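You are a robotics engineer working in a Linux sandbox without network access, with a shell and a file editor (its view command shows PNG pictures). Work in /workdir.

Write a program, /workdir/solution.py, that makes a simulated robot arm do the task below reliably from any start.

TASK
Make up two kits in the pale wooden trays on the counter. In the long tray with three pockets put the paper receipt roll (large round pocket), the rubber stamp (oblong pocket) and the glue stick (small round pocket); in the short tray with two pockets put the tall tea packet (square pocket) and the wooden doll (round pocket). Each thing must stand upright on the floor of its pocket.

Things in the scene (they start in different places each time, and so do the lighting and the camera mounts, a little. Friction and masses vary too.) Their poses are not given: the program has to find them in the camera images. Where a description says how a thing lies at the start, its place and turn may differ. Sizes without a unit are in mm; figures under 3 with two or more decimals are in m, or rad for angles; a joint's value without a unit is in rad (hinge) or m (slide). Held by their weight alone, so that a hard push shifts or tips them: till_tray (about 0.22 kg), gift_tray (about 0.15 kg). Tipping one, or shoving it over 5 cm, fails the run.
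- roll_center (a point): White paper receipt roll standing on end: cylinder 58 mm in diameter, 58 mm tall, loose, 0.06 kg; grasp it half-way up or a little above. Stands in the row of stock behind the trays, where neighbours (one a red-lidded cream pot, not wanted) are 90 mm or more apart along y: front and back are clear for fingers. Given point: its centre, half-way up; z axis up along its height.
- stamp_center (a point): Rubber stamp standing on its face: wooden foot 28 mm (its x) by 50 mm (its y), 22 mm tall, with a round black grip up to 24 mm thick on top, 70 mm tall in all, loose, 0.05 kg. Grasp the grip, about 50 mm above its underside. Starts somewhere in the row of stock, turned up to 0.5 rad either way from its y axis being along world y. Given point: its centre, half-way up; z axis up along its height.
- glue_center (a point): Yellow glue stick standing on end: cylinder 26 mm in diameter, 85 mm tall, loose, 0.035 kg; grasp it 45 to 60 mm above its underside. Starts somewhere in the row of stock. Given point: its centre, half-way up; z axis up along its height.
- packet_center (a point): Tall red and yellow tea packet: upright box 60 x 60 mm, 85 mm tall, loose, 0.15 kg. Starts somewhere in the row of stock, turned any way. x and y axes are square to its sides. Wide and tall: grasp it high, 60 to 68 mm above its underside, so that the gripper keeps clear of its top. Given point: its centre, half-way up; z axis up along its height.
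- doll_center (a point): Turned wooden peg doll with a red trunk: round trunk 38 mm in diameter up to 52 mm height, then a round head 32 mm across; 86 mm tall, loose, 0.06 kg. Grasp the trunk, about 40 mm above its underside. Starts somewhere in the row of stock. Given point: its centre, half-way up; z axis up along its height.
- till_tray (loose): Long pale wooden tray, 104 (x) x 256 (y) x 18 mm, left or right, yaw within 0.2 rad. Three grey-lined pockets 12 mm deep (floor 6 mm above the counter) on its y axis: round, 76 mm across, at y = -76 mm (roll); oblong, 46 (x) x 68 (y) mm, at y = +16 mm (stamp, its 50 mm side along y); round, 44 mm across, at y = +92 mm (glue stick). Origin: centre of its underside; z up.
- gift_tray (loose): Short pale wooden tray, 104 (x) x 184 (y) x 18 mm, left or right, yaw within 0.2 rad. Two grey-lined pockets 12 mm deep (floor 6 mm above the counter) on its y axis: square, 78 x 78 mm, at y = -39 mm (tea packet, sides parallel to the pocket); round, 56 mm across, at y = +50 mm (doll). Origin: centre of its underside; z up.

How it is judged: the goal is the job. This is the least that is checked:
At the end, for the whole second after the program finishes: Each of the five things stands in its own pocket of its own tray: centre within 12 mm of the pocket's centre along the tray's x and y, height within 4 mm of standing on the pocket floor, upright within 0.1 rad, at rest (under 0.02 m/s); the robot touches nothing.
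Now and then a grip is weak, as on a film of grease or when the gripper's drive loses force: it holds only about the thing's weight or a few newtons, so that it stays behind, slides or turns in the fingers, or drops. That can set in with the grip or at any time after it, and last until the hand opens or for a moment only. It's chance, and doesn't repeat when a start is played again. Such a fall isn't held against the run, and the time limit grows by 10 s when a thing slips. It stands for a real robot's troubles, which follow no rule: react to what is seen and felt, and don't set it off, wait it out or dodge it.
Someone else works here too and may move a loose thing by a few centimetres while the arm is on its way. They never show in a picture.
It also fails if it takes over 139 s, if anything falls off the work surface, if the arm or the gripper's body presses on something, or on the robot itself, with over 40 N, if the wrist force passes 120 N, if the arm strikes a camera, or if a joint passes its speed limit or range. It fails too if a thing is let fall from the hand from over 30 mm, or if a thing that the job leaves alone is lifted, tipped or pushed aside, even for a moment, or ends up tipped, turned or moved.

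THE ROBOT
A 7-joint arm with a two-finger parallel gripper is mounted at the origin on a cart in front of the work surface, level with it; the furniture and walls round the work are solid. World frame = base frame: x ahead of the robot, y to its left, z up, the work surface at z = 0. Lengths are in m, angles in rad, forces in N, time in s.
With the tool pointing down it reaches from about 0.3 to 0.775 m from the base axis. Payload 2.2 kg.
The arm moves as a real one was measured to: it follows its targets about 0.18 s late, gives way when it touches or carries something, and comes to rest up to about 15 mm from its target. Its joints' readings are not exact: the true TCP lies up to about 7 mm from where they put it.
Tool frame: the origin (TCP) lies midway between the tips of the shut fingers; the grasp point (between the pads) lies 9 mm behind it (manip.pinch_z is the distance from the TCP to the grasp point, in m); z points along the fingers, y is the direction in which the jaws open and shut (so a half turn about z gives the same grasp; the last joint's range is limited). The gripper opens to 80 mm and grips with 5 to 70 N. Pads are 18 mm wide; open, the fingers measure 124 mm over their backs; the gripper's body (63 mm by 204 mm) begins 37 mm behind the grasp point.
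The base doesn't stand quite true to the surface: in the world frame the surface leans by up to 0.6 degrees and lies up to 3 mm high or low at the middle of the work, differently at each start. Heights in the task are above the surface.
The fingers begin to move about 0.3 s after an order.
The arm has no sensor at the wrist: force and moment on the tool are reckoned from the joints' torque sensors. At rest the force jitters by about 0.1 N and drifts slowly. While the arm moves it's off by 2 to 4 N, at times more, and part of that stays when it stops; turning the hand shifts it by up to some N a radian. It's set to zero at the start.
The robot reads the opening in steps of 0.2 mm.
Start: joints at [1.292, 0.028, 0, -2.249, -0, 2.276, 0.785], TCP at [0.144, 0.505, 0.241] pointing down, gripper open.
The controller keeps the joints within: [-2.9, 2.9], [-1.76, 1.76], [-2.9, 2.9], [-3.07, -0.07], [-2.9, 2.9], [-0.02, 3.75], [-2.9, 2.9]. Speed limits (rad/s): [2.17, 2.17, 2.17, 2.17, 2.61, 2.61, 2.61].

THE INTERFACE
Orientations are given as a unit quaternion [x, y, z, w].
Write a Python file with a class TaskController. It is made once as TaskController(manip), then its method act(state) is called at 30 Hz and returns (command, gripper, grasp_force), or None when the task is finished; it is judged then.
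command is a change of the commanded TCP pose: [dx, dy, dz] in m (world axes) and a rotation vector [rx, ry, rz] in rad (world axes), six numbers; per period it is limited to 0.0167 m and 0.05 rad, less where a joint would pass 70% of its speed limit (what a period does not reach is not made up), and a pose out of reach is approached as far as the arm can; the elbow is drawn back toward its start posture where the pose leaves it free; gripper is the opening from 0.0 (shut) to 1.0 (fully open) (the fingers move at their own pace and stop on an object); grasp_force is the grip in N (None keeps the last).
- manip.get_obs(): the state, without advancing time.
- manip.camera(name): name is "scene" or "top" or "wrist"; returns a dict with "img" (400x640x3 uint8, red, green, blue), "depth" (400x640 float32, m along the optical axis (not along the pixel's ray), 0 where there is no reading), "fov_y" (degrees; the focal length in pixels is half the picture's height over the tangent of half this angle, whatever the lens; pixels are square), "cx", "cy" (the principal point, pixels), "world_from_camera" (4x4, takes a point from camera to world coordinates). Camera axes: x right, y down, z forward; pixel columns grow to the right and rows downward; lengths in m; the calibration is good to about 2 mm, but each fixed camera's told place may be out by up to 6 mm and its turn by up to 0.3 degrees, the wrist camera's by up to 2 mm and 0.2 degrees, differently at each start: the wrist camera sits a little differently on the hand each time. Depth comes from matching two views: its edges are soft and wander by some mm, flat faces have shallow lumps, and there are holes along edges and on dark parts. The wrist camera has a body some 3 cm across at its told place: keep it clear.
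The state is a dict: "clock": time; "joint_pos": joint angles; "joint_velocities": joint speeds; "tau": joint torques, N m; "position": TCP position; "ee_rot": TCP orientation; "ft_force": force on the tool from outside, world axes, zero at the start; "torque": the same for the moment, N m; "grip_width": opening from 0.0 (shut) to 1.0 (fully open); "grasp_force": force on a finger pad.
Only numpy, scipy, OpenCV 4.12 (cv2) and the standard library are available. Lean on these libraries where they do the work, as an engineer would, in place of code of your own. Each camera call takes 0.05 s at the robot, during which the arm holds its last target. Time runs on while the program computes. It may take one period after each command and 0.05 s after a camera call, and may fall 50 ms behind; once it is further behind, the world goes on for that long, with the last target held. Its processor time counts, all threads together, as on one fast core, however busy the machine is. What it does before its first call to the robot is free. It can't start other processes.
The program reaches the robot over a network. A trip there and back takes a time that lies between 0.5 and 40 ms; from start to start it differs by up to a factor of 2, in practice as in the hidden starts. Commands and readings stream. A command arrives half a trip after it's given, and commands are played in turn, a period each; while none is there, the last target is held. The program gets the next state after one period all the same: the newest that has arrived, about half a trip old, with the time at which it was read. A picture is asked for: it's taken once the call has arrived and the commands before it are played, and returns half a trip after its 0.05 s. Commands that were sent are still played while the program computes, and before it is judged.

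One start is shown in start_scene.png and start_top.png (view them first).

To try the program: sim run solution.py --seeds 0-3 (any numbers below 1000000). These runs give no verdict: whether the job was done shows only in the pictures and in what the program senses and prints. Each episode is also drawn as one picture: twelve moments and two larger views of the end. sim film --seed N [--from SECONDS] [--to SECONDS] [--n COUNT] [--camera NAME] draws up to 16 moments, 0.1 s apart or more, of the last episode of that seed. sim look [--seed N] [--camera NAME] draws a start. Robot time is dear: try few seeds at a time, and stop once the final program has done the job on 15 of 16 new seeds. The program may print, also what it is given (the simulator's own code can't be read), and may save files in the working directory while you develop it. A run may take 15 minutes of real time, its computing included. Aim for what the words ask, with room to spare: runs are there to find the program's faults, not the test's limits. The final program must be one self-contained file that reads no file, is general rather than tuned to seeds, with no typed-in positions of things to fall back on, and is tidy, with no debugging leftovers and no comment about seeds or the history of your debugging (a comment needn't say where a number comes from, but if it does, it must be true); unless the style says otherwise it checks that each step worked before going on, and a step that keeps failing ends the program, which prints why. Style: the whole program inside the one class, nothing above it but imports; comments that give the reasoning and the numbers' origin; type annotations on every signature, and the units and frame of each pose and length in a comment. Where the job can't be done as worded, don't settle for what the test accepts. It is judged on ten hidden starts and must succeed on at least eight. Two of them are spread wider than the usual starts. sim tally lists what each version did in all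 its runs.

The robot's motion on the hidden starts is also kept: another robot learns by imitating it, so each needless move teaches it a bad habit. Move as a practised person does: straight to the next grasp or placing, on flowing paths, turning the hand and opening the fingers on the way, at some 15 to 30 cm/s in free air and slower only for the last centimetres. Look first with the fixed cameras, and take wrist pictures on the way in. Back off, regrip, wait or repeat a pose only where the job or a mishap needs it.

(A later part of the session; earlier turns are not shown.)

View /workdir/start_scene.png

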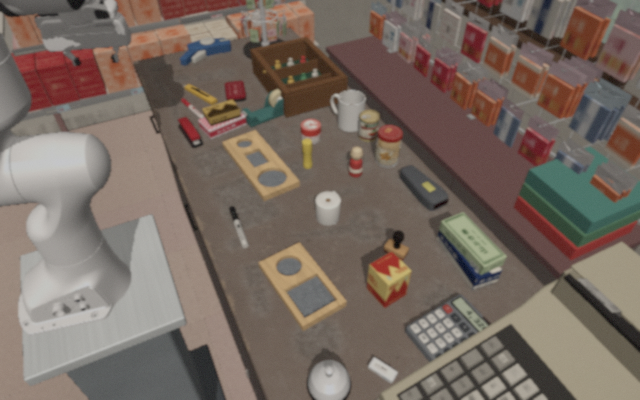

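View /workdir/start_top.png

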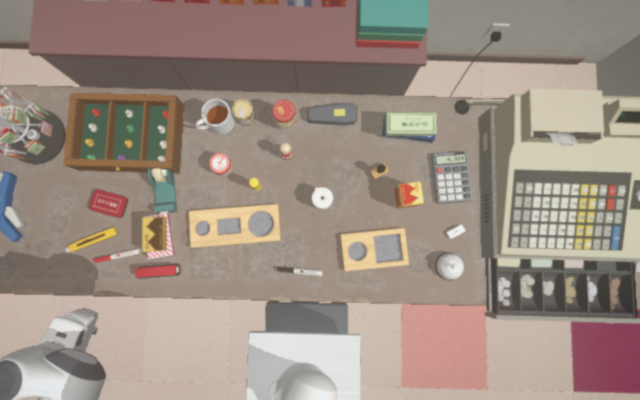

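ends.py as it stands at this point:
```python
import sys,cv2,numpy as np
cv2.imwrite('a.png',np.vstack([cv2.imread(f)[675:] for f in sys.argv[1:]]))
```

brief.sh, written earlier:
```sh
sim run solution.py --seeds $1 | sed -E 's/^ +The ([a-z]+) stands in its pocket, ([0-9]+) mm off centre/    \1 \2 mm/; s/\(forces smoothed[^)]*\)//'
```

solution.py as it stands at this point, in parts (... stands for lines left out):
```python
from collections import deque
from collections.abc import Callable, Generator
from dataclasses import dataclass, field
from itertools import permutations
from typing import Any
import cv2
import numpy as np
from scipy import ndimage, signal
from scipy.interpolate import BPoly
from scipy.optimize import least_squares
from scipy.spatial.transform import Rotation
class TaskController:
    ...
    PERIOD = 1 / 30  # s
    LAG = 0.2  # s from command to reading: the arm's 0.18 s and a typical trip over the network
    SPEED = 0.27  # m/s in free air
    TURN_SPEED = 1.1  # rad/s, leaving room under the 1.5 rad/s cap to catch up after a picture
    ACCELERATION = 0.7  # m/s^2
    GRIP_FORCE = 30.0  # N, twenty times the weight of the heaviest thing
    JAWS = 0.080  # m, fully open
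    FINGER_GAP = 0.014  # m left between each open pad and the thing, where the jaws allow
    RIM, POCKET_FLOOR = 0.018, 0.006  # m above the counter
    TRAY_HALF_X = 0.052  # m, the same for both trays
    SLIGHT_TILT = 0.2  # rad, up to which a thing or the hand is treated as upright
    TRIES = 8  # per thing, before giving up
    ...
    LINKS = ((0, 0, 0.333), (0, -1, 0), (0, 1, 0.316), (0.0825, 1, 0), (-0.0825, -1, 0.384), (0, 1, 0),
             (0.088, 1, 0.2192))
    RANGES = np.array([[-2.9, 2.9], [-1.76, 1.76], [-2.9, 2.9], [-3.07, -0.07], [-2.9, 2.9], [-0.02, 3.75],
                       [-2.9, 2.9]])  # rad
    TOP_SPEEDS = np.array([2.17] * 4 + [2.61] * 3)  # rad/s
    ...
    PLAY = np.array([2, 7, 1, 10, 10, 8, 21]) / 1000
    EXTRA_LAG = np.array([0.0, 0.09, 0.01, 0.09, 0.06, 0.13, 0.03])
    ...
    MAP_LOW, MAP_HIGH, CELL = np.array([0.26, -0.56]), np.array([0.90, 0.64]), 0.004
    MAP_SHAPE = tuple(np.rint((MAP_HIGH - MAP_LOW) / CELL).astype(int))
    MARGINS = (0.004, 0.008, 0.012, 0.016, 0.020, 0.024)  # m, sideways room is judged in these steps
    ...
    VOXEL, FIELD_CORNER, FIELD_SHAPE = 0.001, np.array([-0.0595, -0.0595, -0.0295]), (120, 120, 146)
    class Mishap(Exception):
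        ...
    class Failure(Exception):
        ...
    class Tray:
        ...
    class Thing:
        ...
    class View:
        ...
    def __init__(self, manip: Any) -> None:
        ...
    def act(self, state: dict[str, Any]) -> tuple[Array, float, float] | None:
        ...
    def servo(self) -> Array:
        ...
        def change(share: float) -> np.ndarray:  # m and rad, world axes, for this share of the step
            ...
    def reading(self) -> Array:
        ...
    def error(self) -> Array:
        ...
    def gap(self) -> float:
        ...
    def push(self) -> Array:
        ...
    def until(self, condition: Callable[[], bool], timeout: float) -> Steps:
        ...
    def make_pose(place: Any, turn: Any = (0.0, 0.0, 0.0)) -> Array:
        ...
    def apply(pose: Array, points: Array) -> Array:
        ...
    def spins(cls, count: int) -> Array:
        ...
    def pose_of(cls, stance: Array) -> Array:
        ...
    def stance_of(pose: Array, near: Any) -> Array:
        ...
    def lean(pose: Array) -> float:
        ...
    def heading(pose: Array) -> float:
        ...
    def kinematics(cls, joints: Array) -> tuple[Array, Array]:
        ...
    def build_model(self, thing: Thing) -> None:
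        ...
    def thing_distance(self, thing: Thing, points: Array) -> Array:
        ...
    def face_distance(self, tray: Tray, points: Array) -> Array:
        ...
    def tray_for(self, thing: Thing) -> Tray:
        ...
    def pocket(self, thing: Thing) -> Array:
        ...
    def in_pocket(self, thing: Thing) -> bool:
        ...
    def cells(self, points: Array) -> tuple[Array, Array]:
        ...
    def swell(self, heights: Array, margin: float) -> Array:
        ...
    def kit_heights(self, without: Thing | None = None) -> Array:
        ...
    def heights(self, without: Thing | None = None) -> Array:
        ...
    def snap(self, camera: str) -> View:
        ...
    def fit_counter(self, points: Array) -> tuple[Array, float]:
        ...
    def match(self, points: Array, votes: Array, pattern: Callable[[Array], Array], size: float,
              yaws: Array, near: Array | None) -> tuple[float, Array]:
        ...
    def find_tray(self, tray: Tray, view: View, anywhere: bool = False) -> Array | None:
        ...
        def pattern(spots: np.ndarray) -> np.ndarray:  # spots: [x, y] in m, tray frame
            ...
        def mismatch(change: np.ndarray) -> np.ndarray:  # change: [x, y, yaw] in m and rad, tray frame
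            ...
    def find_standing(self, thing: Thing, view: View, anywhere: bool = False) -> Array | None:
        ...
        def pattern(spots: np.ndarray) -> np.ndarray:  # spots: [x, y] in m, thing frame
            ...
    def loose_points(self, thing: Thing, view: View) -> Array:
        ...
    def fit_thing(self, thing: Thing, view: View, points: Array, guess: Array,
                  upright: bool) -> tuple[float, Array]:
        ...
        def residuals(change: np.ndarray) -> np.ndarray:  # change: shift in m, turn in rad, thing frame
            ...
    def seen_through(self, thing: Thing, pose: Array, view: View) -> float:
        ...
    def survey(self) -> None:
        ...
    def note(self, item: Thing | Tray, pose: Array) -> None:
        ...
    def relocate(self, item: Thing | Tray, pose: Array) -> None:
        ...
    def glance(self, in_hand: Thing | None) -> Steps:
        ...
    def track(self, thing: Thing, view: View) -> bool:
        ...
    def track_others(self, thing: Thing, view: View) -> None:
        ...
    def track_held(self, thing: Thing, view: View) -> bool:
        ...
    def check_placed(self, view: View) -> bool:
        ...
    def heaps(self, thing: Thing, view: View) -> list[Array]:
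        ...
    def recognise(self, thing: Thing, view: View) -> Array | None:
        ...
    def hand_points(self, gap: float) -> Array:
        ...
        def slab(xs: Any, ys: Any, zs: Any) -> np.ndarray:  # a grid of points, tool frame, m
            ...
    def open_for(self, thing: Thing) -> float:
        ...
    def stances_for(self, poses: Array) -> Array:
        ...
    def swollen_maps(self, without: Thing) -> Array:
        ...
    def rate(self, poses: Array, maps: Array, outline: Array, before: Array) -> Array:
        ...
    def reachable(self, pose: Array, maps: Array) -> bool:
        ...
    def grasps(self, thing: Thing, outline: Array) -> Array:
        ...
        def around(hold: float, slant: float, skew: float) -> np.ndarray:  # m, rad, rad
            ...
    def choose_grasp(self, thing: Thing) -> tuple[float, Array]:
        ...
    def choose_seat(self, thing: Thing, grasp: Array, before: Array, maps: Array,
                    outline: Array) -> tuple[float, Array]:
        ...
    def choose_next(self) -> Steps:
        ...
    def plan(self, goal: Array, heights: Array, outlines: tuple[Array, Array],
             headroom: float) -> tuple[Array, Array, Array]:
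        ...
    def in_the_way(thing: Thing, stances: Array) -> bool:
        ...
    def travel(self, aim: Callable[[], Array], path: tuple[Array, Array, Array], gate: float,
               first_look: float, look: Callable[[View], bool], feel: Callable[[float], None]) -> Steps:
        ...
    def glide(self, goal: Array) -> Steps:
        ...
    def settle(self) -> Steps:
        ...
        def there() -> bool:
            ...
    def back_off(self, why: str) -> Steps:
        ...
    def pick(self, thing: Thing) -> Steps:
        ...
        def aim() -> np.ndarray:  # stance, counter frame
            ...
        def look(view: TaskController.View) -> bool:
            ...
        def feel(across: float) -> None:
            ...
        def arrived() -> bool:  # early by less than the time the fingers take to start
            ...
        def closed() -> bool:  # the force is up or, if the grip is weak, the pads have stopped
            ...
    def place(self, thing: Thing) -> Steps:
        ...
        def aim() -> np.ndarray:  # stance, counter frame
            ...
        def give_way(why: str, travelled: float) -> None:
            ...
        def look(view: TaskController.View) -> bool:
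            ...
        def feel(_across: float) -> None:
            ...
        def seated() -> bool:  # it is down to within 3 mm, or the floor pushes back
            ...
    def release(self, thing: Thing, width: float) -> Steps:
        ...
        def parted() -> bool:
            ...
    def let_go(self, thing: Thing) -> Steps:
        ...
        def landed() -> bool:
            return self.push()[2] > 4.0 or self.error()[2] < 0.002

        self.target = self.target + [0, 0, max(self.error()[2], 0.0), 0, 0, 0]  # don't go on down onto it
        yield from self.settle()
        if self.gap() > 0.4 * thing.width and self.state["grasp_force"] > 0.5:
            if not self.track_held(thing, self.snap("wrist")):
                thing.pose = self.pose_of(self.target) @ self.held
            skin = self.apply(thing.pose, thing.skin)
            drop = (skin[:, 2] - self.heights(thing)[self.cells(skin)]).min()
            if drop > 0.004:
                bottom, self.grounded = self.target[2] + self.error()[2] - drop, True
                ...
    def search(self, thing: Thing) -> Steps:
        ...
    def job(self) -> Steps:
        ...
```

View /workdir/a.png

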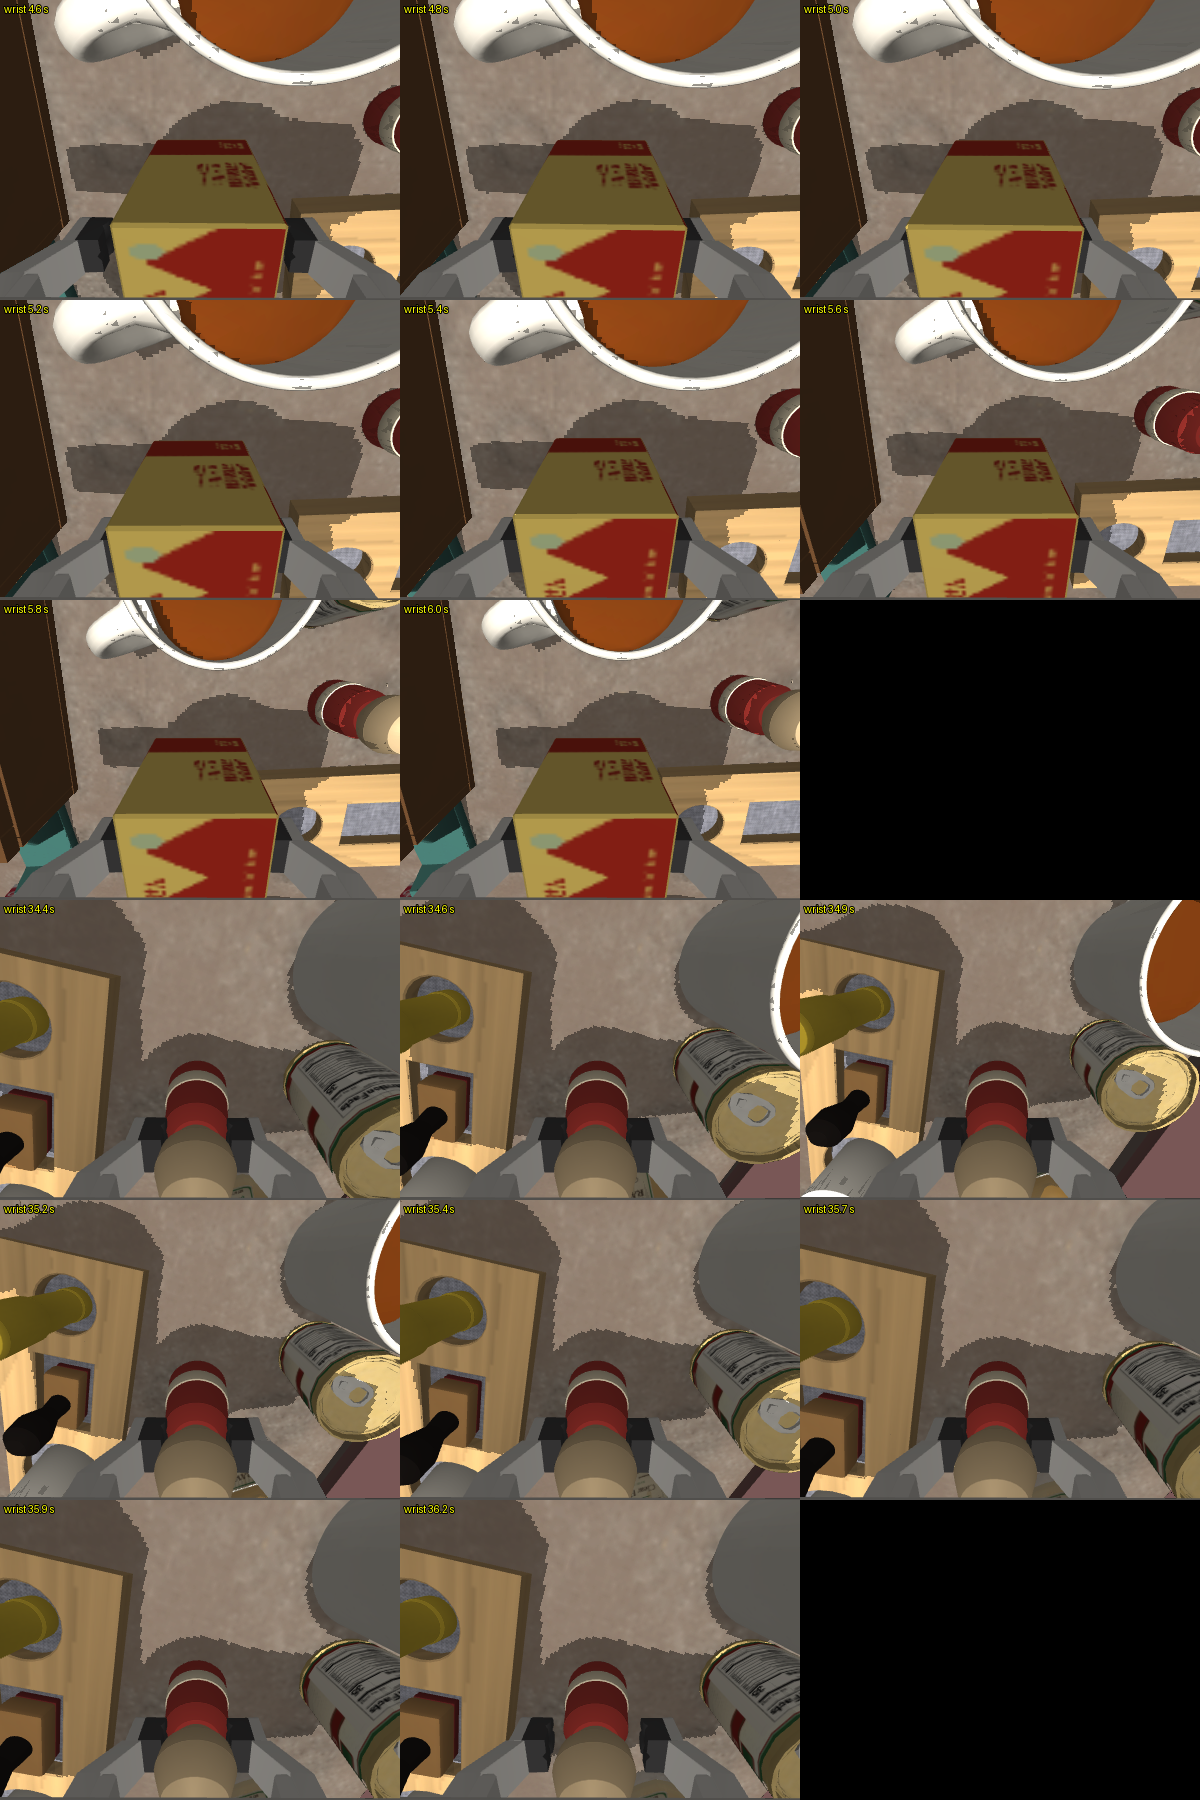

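```bash
cd /workdir && a=$(sim film --seed 113 --from 33.6 --to 34.4 --n 9 --camera wrist | awk '{print $2}'); b=$(sim film --seed 113 --from 36.2 --to 41 --n 9 --camera wrist | awk '{print $2}'); python3 -c "
import cv2,numpy as np
cv2.imwrite('a.png',np.vstack([cv2.imread('$a'),cv2.imread('$b')]))"
```

View /workdir/a.png

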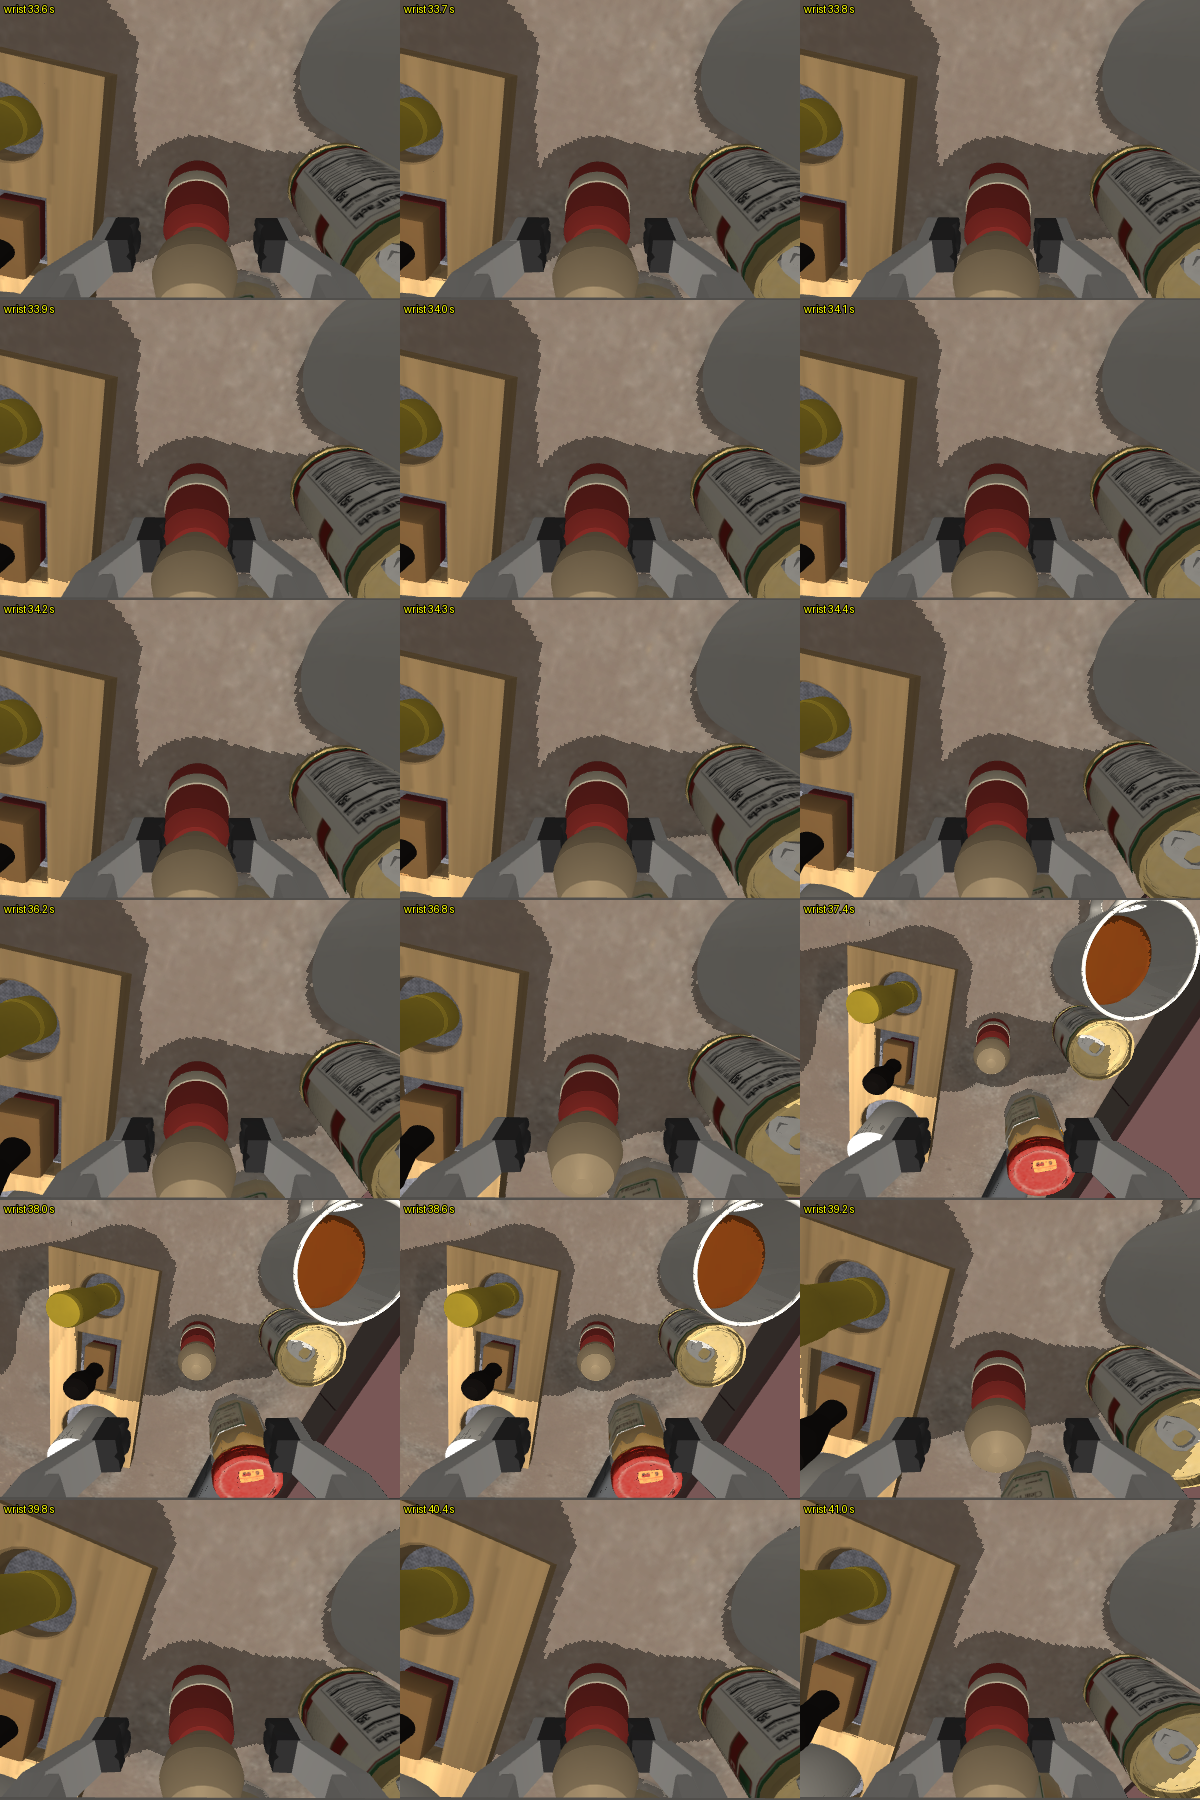

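```bash
cd /workdir && python3 - <<'E'
s=open('solution.py').read()
a="""            if drop > 0.004:
                bottom, self.grounded"""
assert s.count(a)==1
s=s.replace(a,"""            if drop > 0.004:  # m above whatever is under it
                thing.pose = self.make_pose([0.0, 0.0, -drop]) @ thing.pose
                bottom, self.grounded""")
open('solution.py','w').write(s)
E
md5sum solution.py; sh brief.sh 116-119 && python3 ends.py pics/film_*_11[6-9].png
```

View /workdir/a.png

```text
540e71245978ee9c6ce017bbd0bc8924  solution.py
seed 116: ran (34.49 s, 0.38 s of it while the program computed)
  peaks : {'wrist_N': 11.08, 'joint_speed': 0.46}
  printed:
    roll 1 mm
    stamp 3 mm
    glue 2 mm
    packet 2 mm
    doll 1 mm
seed 117: ran (36.41 s, 0.42 s of it while the program computed)
  peaks : {'wrist_N': 7.21, 'joint_speed': 0.45}; upsets: ['roll was moved 29 mm at 2.6 s']
  printed:
    roll 2 mm
    stamp 1 mm
    glue 2 mm
    packet 2 mm
    doll 3 mm
seed 118: ran (34.9 s, 0.38 s of it while the program computed)
  peaks : {'wrist_N': 5.39, 'joint_speed': 0.46}; upsets: ['roll was moved 15 mm at 2.6 s']
  printed:
    roll 1 mm
    stamp 2 mm
    glue 2 mm
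    packet 2 mm
    doll 3 mm
seed 119: ran (37.1 s, 0.37 s of it while the program computed)
  peaks : {'wrist_N': 10.09, 'joint_speed': 0.53}; upsets: ['roll was moved 27 mm at 8.3 s']
  printed:
    The stamp: the grip has gone weak
    roll 2 mm
    stamp 3 mm
    glue 2 mm
    packet 1 mm
    doll 3 mm
seed 116 drawn, picture: /workdir/pics/film_59_116.png
seed 117 drawn, picture: /workdir/pics/film_59_117.png
seed 118 drawn, picture: /workdir/pics/film_59_118.png
seed 119 drawn, picture: /workdir/pics/film_59_119.png
4 run
```

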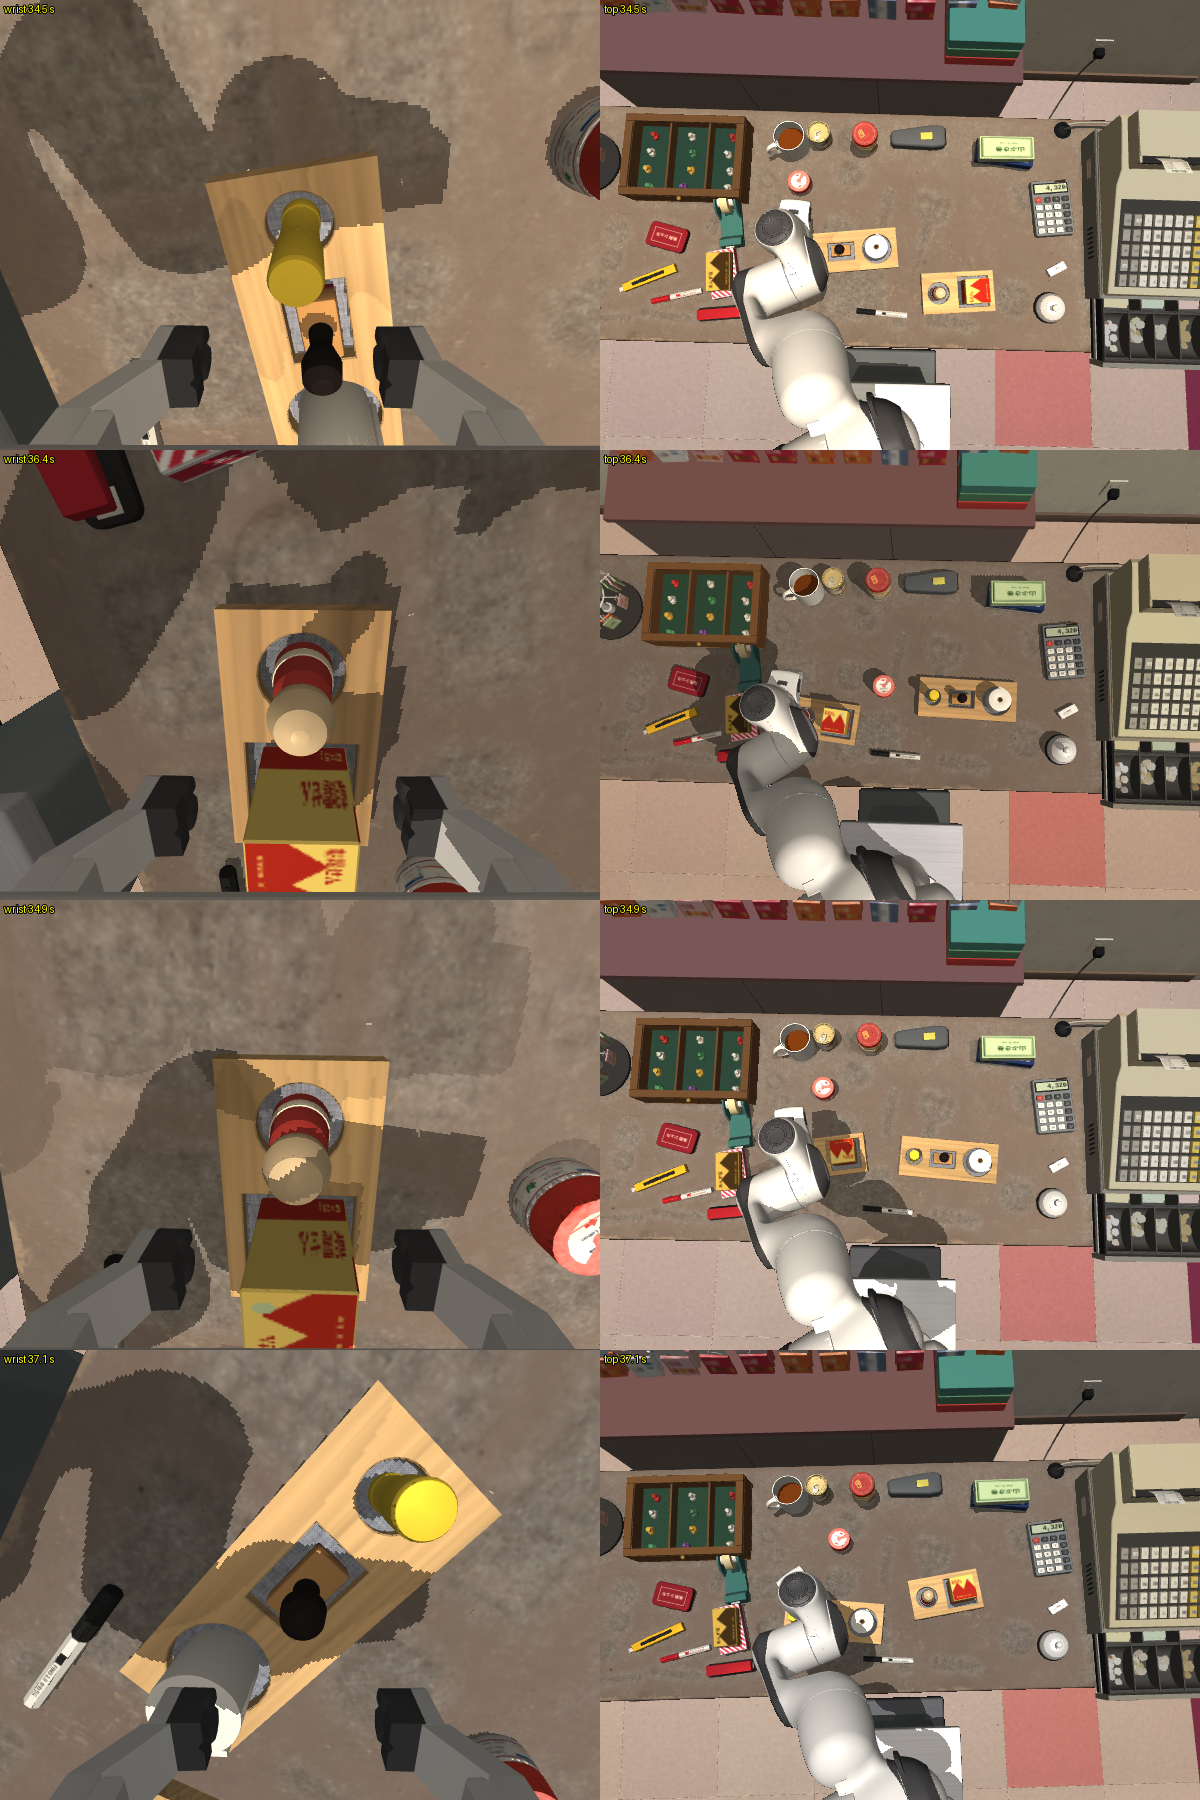

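```bash
cd /workdir && sh brief.sh 120-123 && python3 ends.py pics/film_*_12[0-3].png
```

View /workdir/a.png

```text
seed 120: ran (34.83 s, 0.37 s of it while the program computed)
  peaks : {'wrist_N': 5.78, 'joint_speed': 0.44}
  printed:
    roll 2 mm
    stamp 1 mm
    glue 1 mm
    packet 3 mm
    doll 2 mm
seed 121: ran (36.85 s, 0.37 s of it while the program computed)
  peaks : {'wrist_N': 5.44, 'joint_speed': 0.48}; upsets: ['roll was moved 15 mm at 2.4 s']
  printed:
    roll 1 mm
    stamp 3 mm
    glue 2 mm
    packet 0 mm
    doll 2 mm
seed 122: ran (35.3 s, 0.37 s of it while the program computed)
  peaks : {'wrist_N': 7.16, 'joint_speed': 0.49}; upsets: ['roll was moved 25 mm at 8.5 s']
  printed:
    roll 3 mm
    stamp 3 mm
    glue 2 mm
    packet 1 mm
    doll 1 mm
seed 123: ran (35.58 s, 0.38 s of it while the program computed)
  peaks : {'wrist_N': 5.51, 'joint_speed': 0.42}; upsets: ['roll was moved 18 mm at 3.2 s']
  printed:
    roll 1 mm
    stamp 1 mm
    glue 1 mm
    packet 2 mm
    doll 2 mm
seed 120 drawn, picture: /workdir/pics/film_63_120.png
seed 121 drawn, picture: /workdir/pics/film_63_121.png
seed 122 drawn, picture: /workdir/pics/film_63_122.png
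seed 123 drawn, picture: /workdir/pics/film_63_123.png
4 run
```

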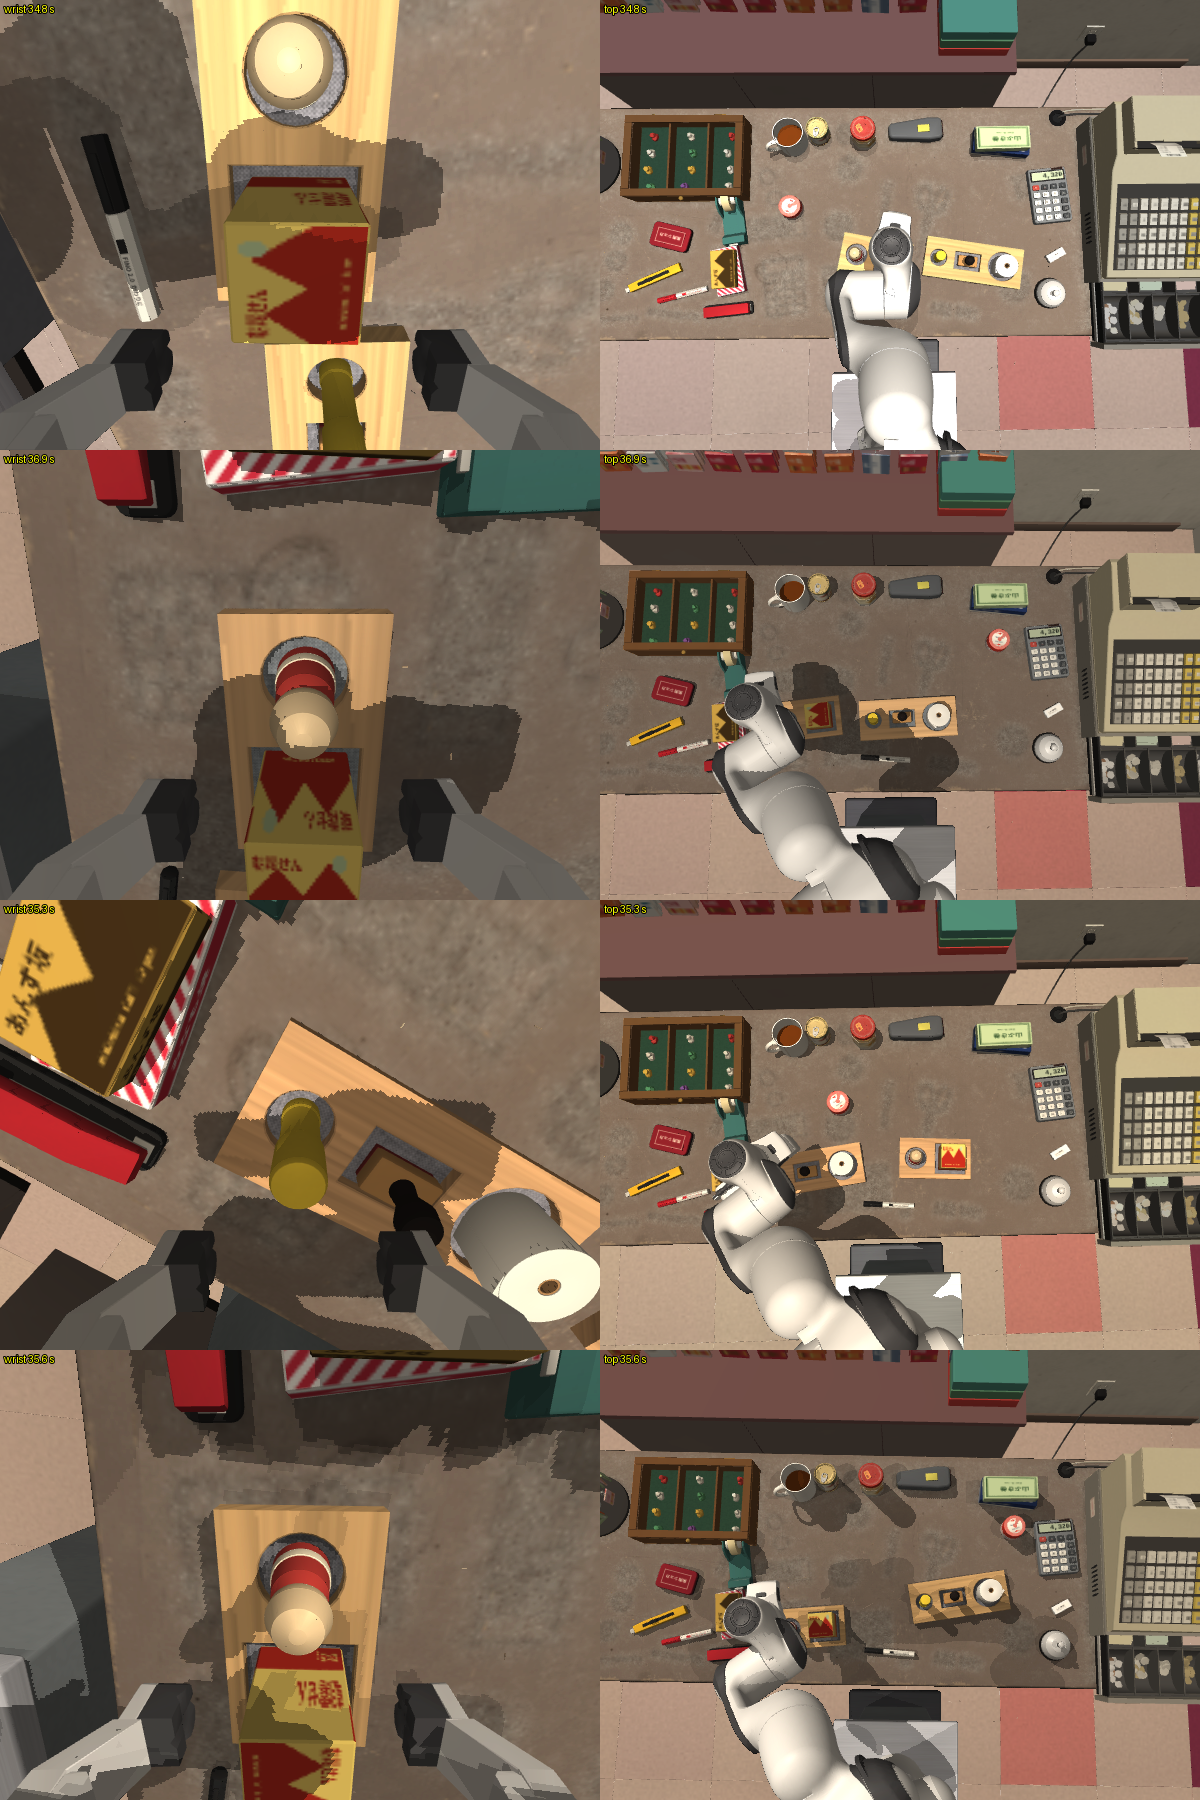

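```bash
cd /workdir && sh brief.sh 124-127 && python3 ends.py pics/film_*_12[4-7].png
```

View /workdir/a.png

```text
seed 124: ran (37.34 s, 0.42 s of it while the program computed)
  peaks : {'wrist_N': 8.89, 'joint_speed': 0.5}
  printed:
    roll 2 mm
    stamp 4 mm
    glue 2 mm
    packet 1 mm
    doll 1 mm
seed 125: ran (33.95 s, 0.37 s of it while the program computed)
  peaks : {'wrist_N': 11.45, 'joint_speed': 0.47}; upsets: ['roll was moved 32 mm at 3.0 s']
  printed:
    roll 2 mm
    stamp 0 mm
    glue 3 mm
    packet 2 mm
    doll 3 mm
seed 126: ran (33.06 s, 0.43 s of it while the program computed)
  peaks : {'wrist_N': 7.68, 'joint_speed': 0.46}; upsets: ['roll was moved 18 mm at 13.3 s']
  printed:
    roll 1 mm
    stamp 2 mm
    glue 3 mm
    packet 2 mm
    doll 2 mm
seed 127: ran (36.46 s, 0.37 s of it while the program computed)
  peaks : {'wrist_N': 6.37, 'joint_speed': 0.48}
  printed:
    roll 1 mm
    stamp 2 mm
    glue 3 mm
    packet 1 mm
    doll 1 mm
seed 124 drawn, picture: /workdir/pics/film_67_124.png
seed 125 drawn, picture: /workdir/pics/film_67_125.png
seed 126 drawn, picture: /workdir/pics/film_67_126.png
seed 127 drawn, picture: /workdir/pics/film_67_127.png
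4 run
```

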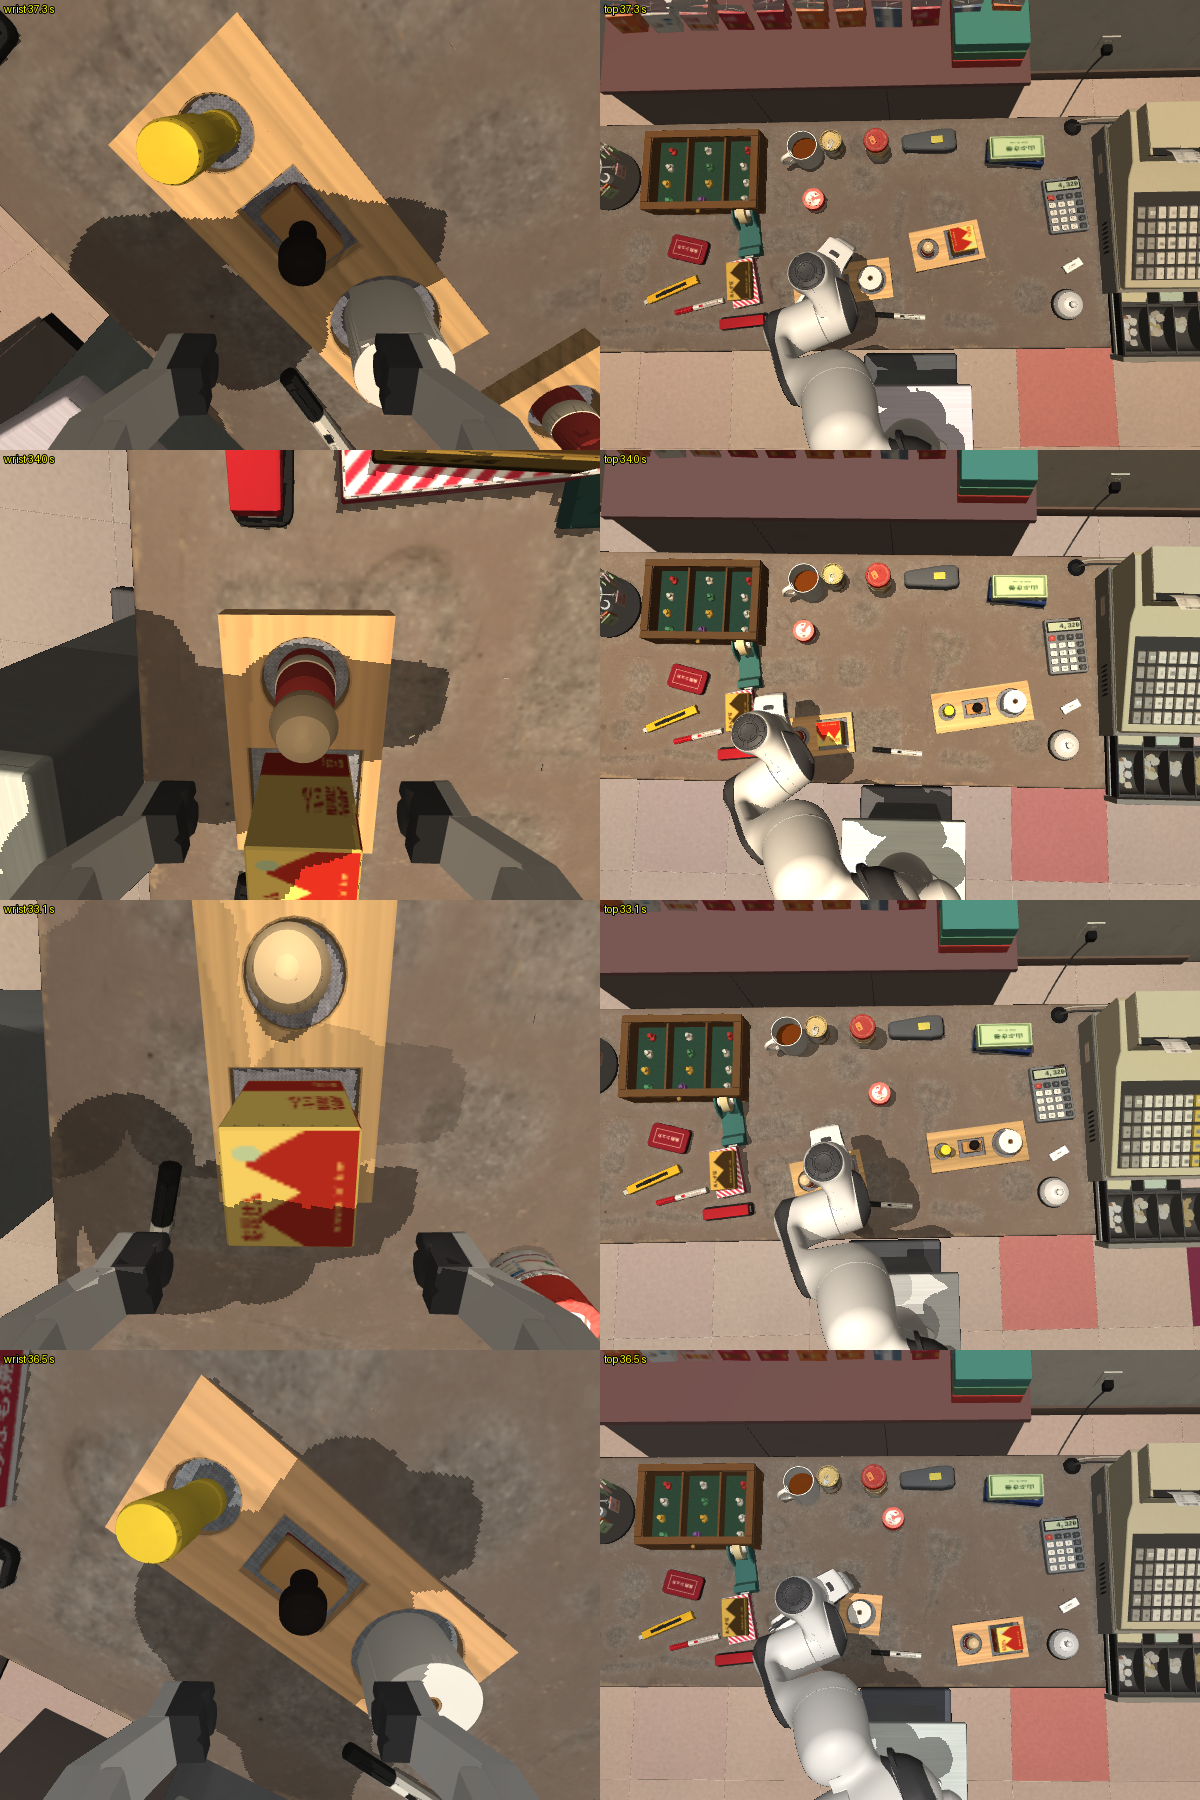

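```bash
cd /workdir && sh brief.sh 128-131 && python3 ends.py pics/film_*_12[89].png pics/film_*_13[01].png; md5sum solution.py; sim tally | tail -9
```

View /workdir/a.png

```text
seed 128: ran (35.21 s, 0.48 s of it while the program computed)
  peaks : {'wrist_N': 11.8, 'joint_speed': 0.5}
  printed:
    roll 1 mm
    stamp 1 mm
    glue 2 mm
    packet 2 mm
    doll 3 mm
seed 129: ran (38.33 s, 0.42 s of it while the program computed)
  peaks : {'wrist_N': 9.95, 'joint_speed': 0.53}
  printed:
    The glue: the grip has gone weak
    roll 2 mm
    stamp 2 mm
    glue 2 mm
    packet 3 mm
    doll 2 mm
seed 130: ran (42.31 s, 0.41 s of it while the program computed)
  peaks : {'wrist_N': 4.42, 'joint_speed': 0.5}; upsets: ['roll was moved 34 mm at 10.7 s']
  printed:
    The glue: the grip has gone weak
    The glue: the grip has gone weak
    roll 2 mm
    stamp 3 mm
    glue 2 mm
    packet 1 mm
    doll 3 mm
seed 131: ran (36.39 s, 0.37 s of it while the program computed)
  peaks : {'wrist_N': 7.5, 'joint_speed': 0.48}
  printed:
    roll 4 mm
    stamp 2 mm
    glue 2 mm
    packet 1 mm
    doll 1 mm
seed 128 drawn, picture: /workdir/pics/film_71_128.png
seed 129 drawn, picture: /workdir/pics/film_71_129.png
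seed 130 drawn, picture: /workdir/pics/film_71_130.png
seed 131 drawn, picture: /workdir/pics/film_71_131.png
4 run
540e71245978ee9c6ce017bbd0bc8924  solution.py
version 11, devi.py: 1 runs, on seeds 12; peak wrist force 24 N, highest fall 7 mm, largest shift of a thing to be left alone 17 mm
version 12, devi.py: 3 runs, on seeds 13-15; peak wrist force 17 N, highest fall 55 mm, largest shift of a thing to be left alone 4 mm
version 13, devi.py: 2 runs, on seeds 13-14; peak wrist force 7 N, highest fall 38 mm, largest shift of a thing to be left alone 0 mm
version 14, devi.py: 2 runs, on seeds 16-17; peak wrist force 25 N, highest fall 62 mm, largest shift of a thing to be left alone 22 mm
version 15, devi.py: 1 runs, on seeds 13; peak wrist force 15 N, highest fall 77 mm, largest shift of a thing to be left alone 0 mm
version 16, solution.py: 12 runs, on seeds 100-111; peak wrist force 10 N, highest fall 1 mm, largest shift of a thing to be left alone 0 mm
version 17, dev.py: 1 runs, on seeds 110; peak wrist force 8 N, highest fall 49 mm, largest shift of a thing to be left alone 0 mm
version 18, solution.py: 4 runs, on seeds 112-115; peak wrist force 10 N, highest fall 1 mm, largest shift of a thing to be left alone 0 mm
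version 19, solution.py as it stands: 16 runs, on seeds 116-131; peak wrist force 12 N, highest fall 6 mm, largest shift of a thing to be left alone 0 mm
```

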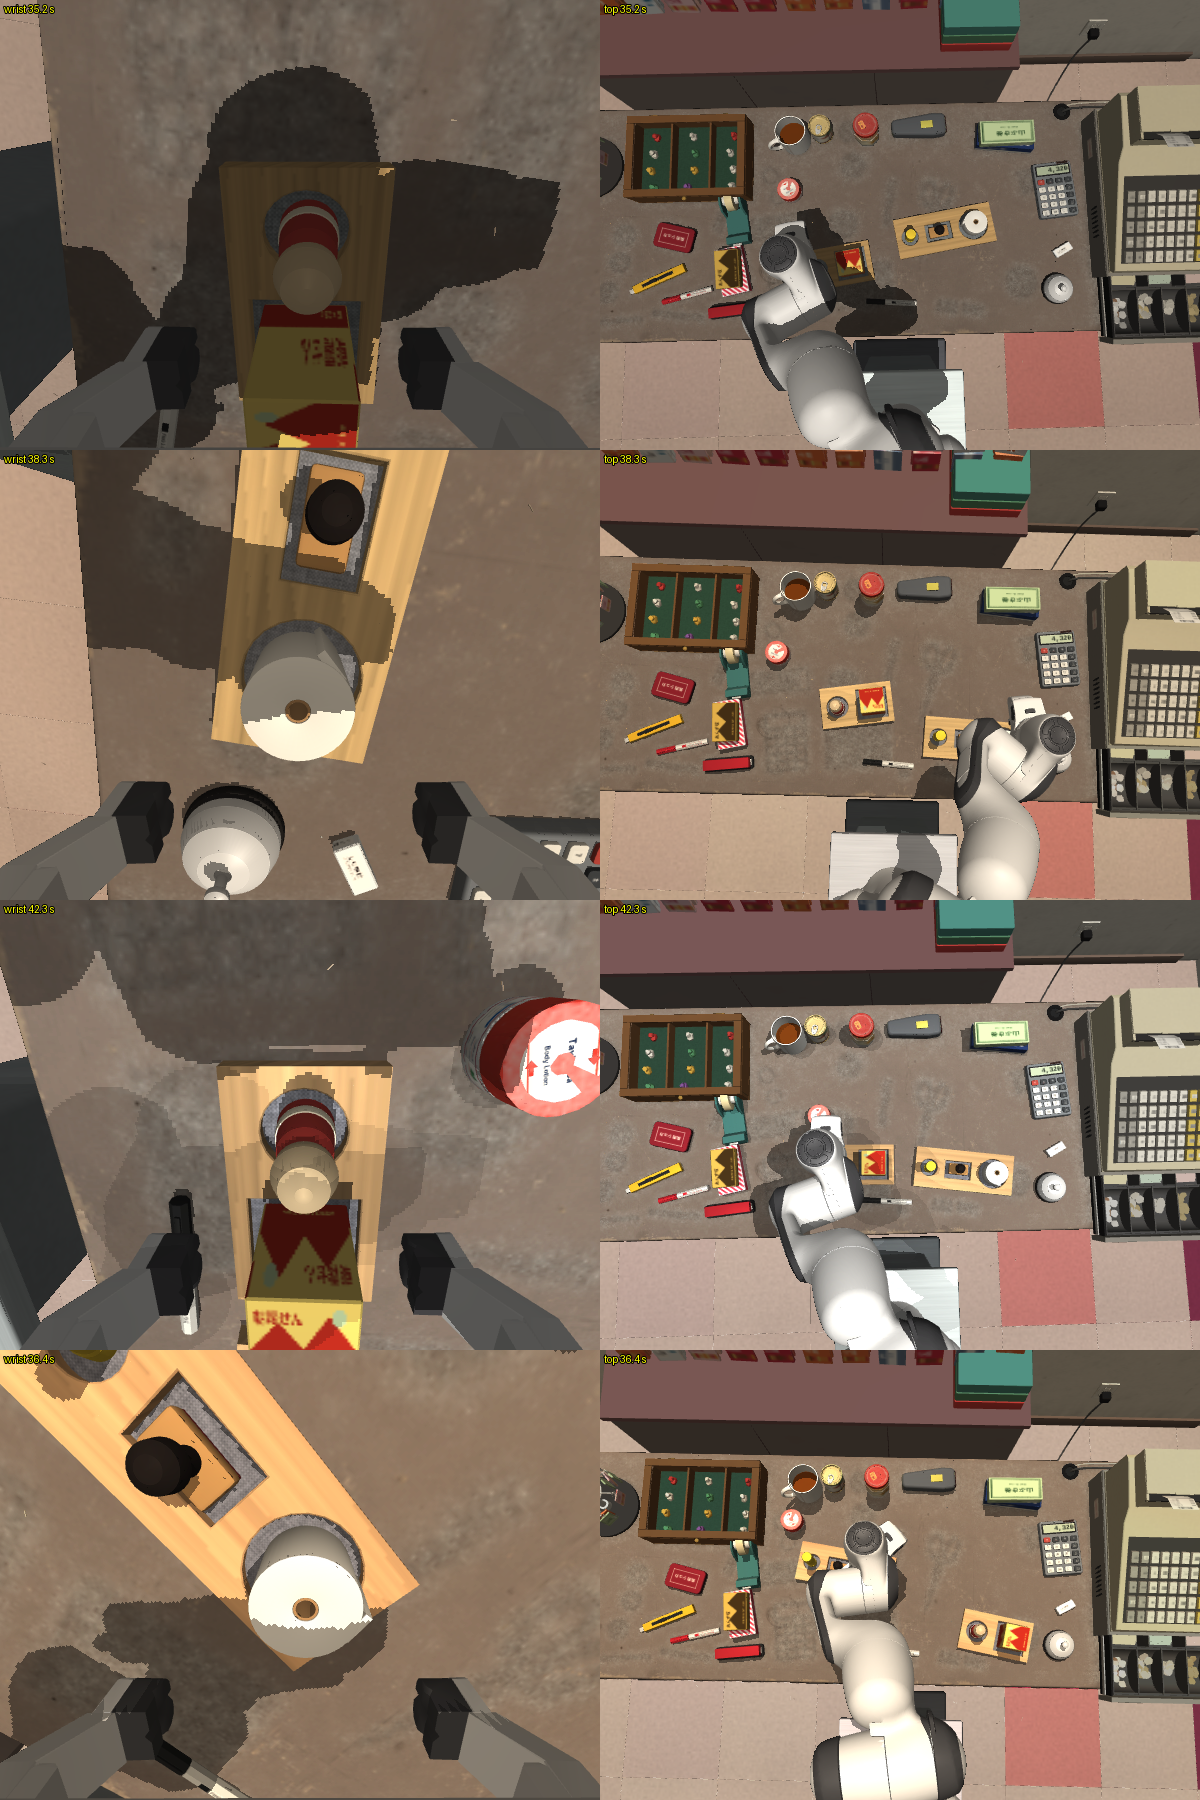

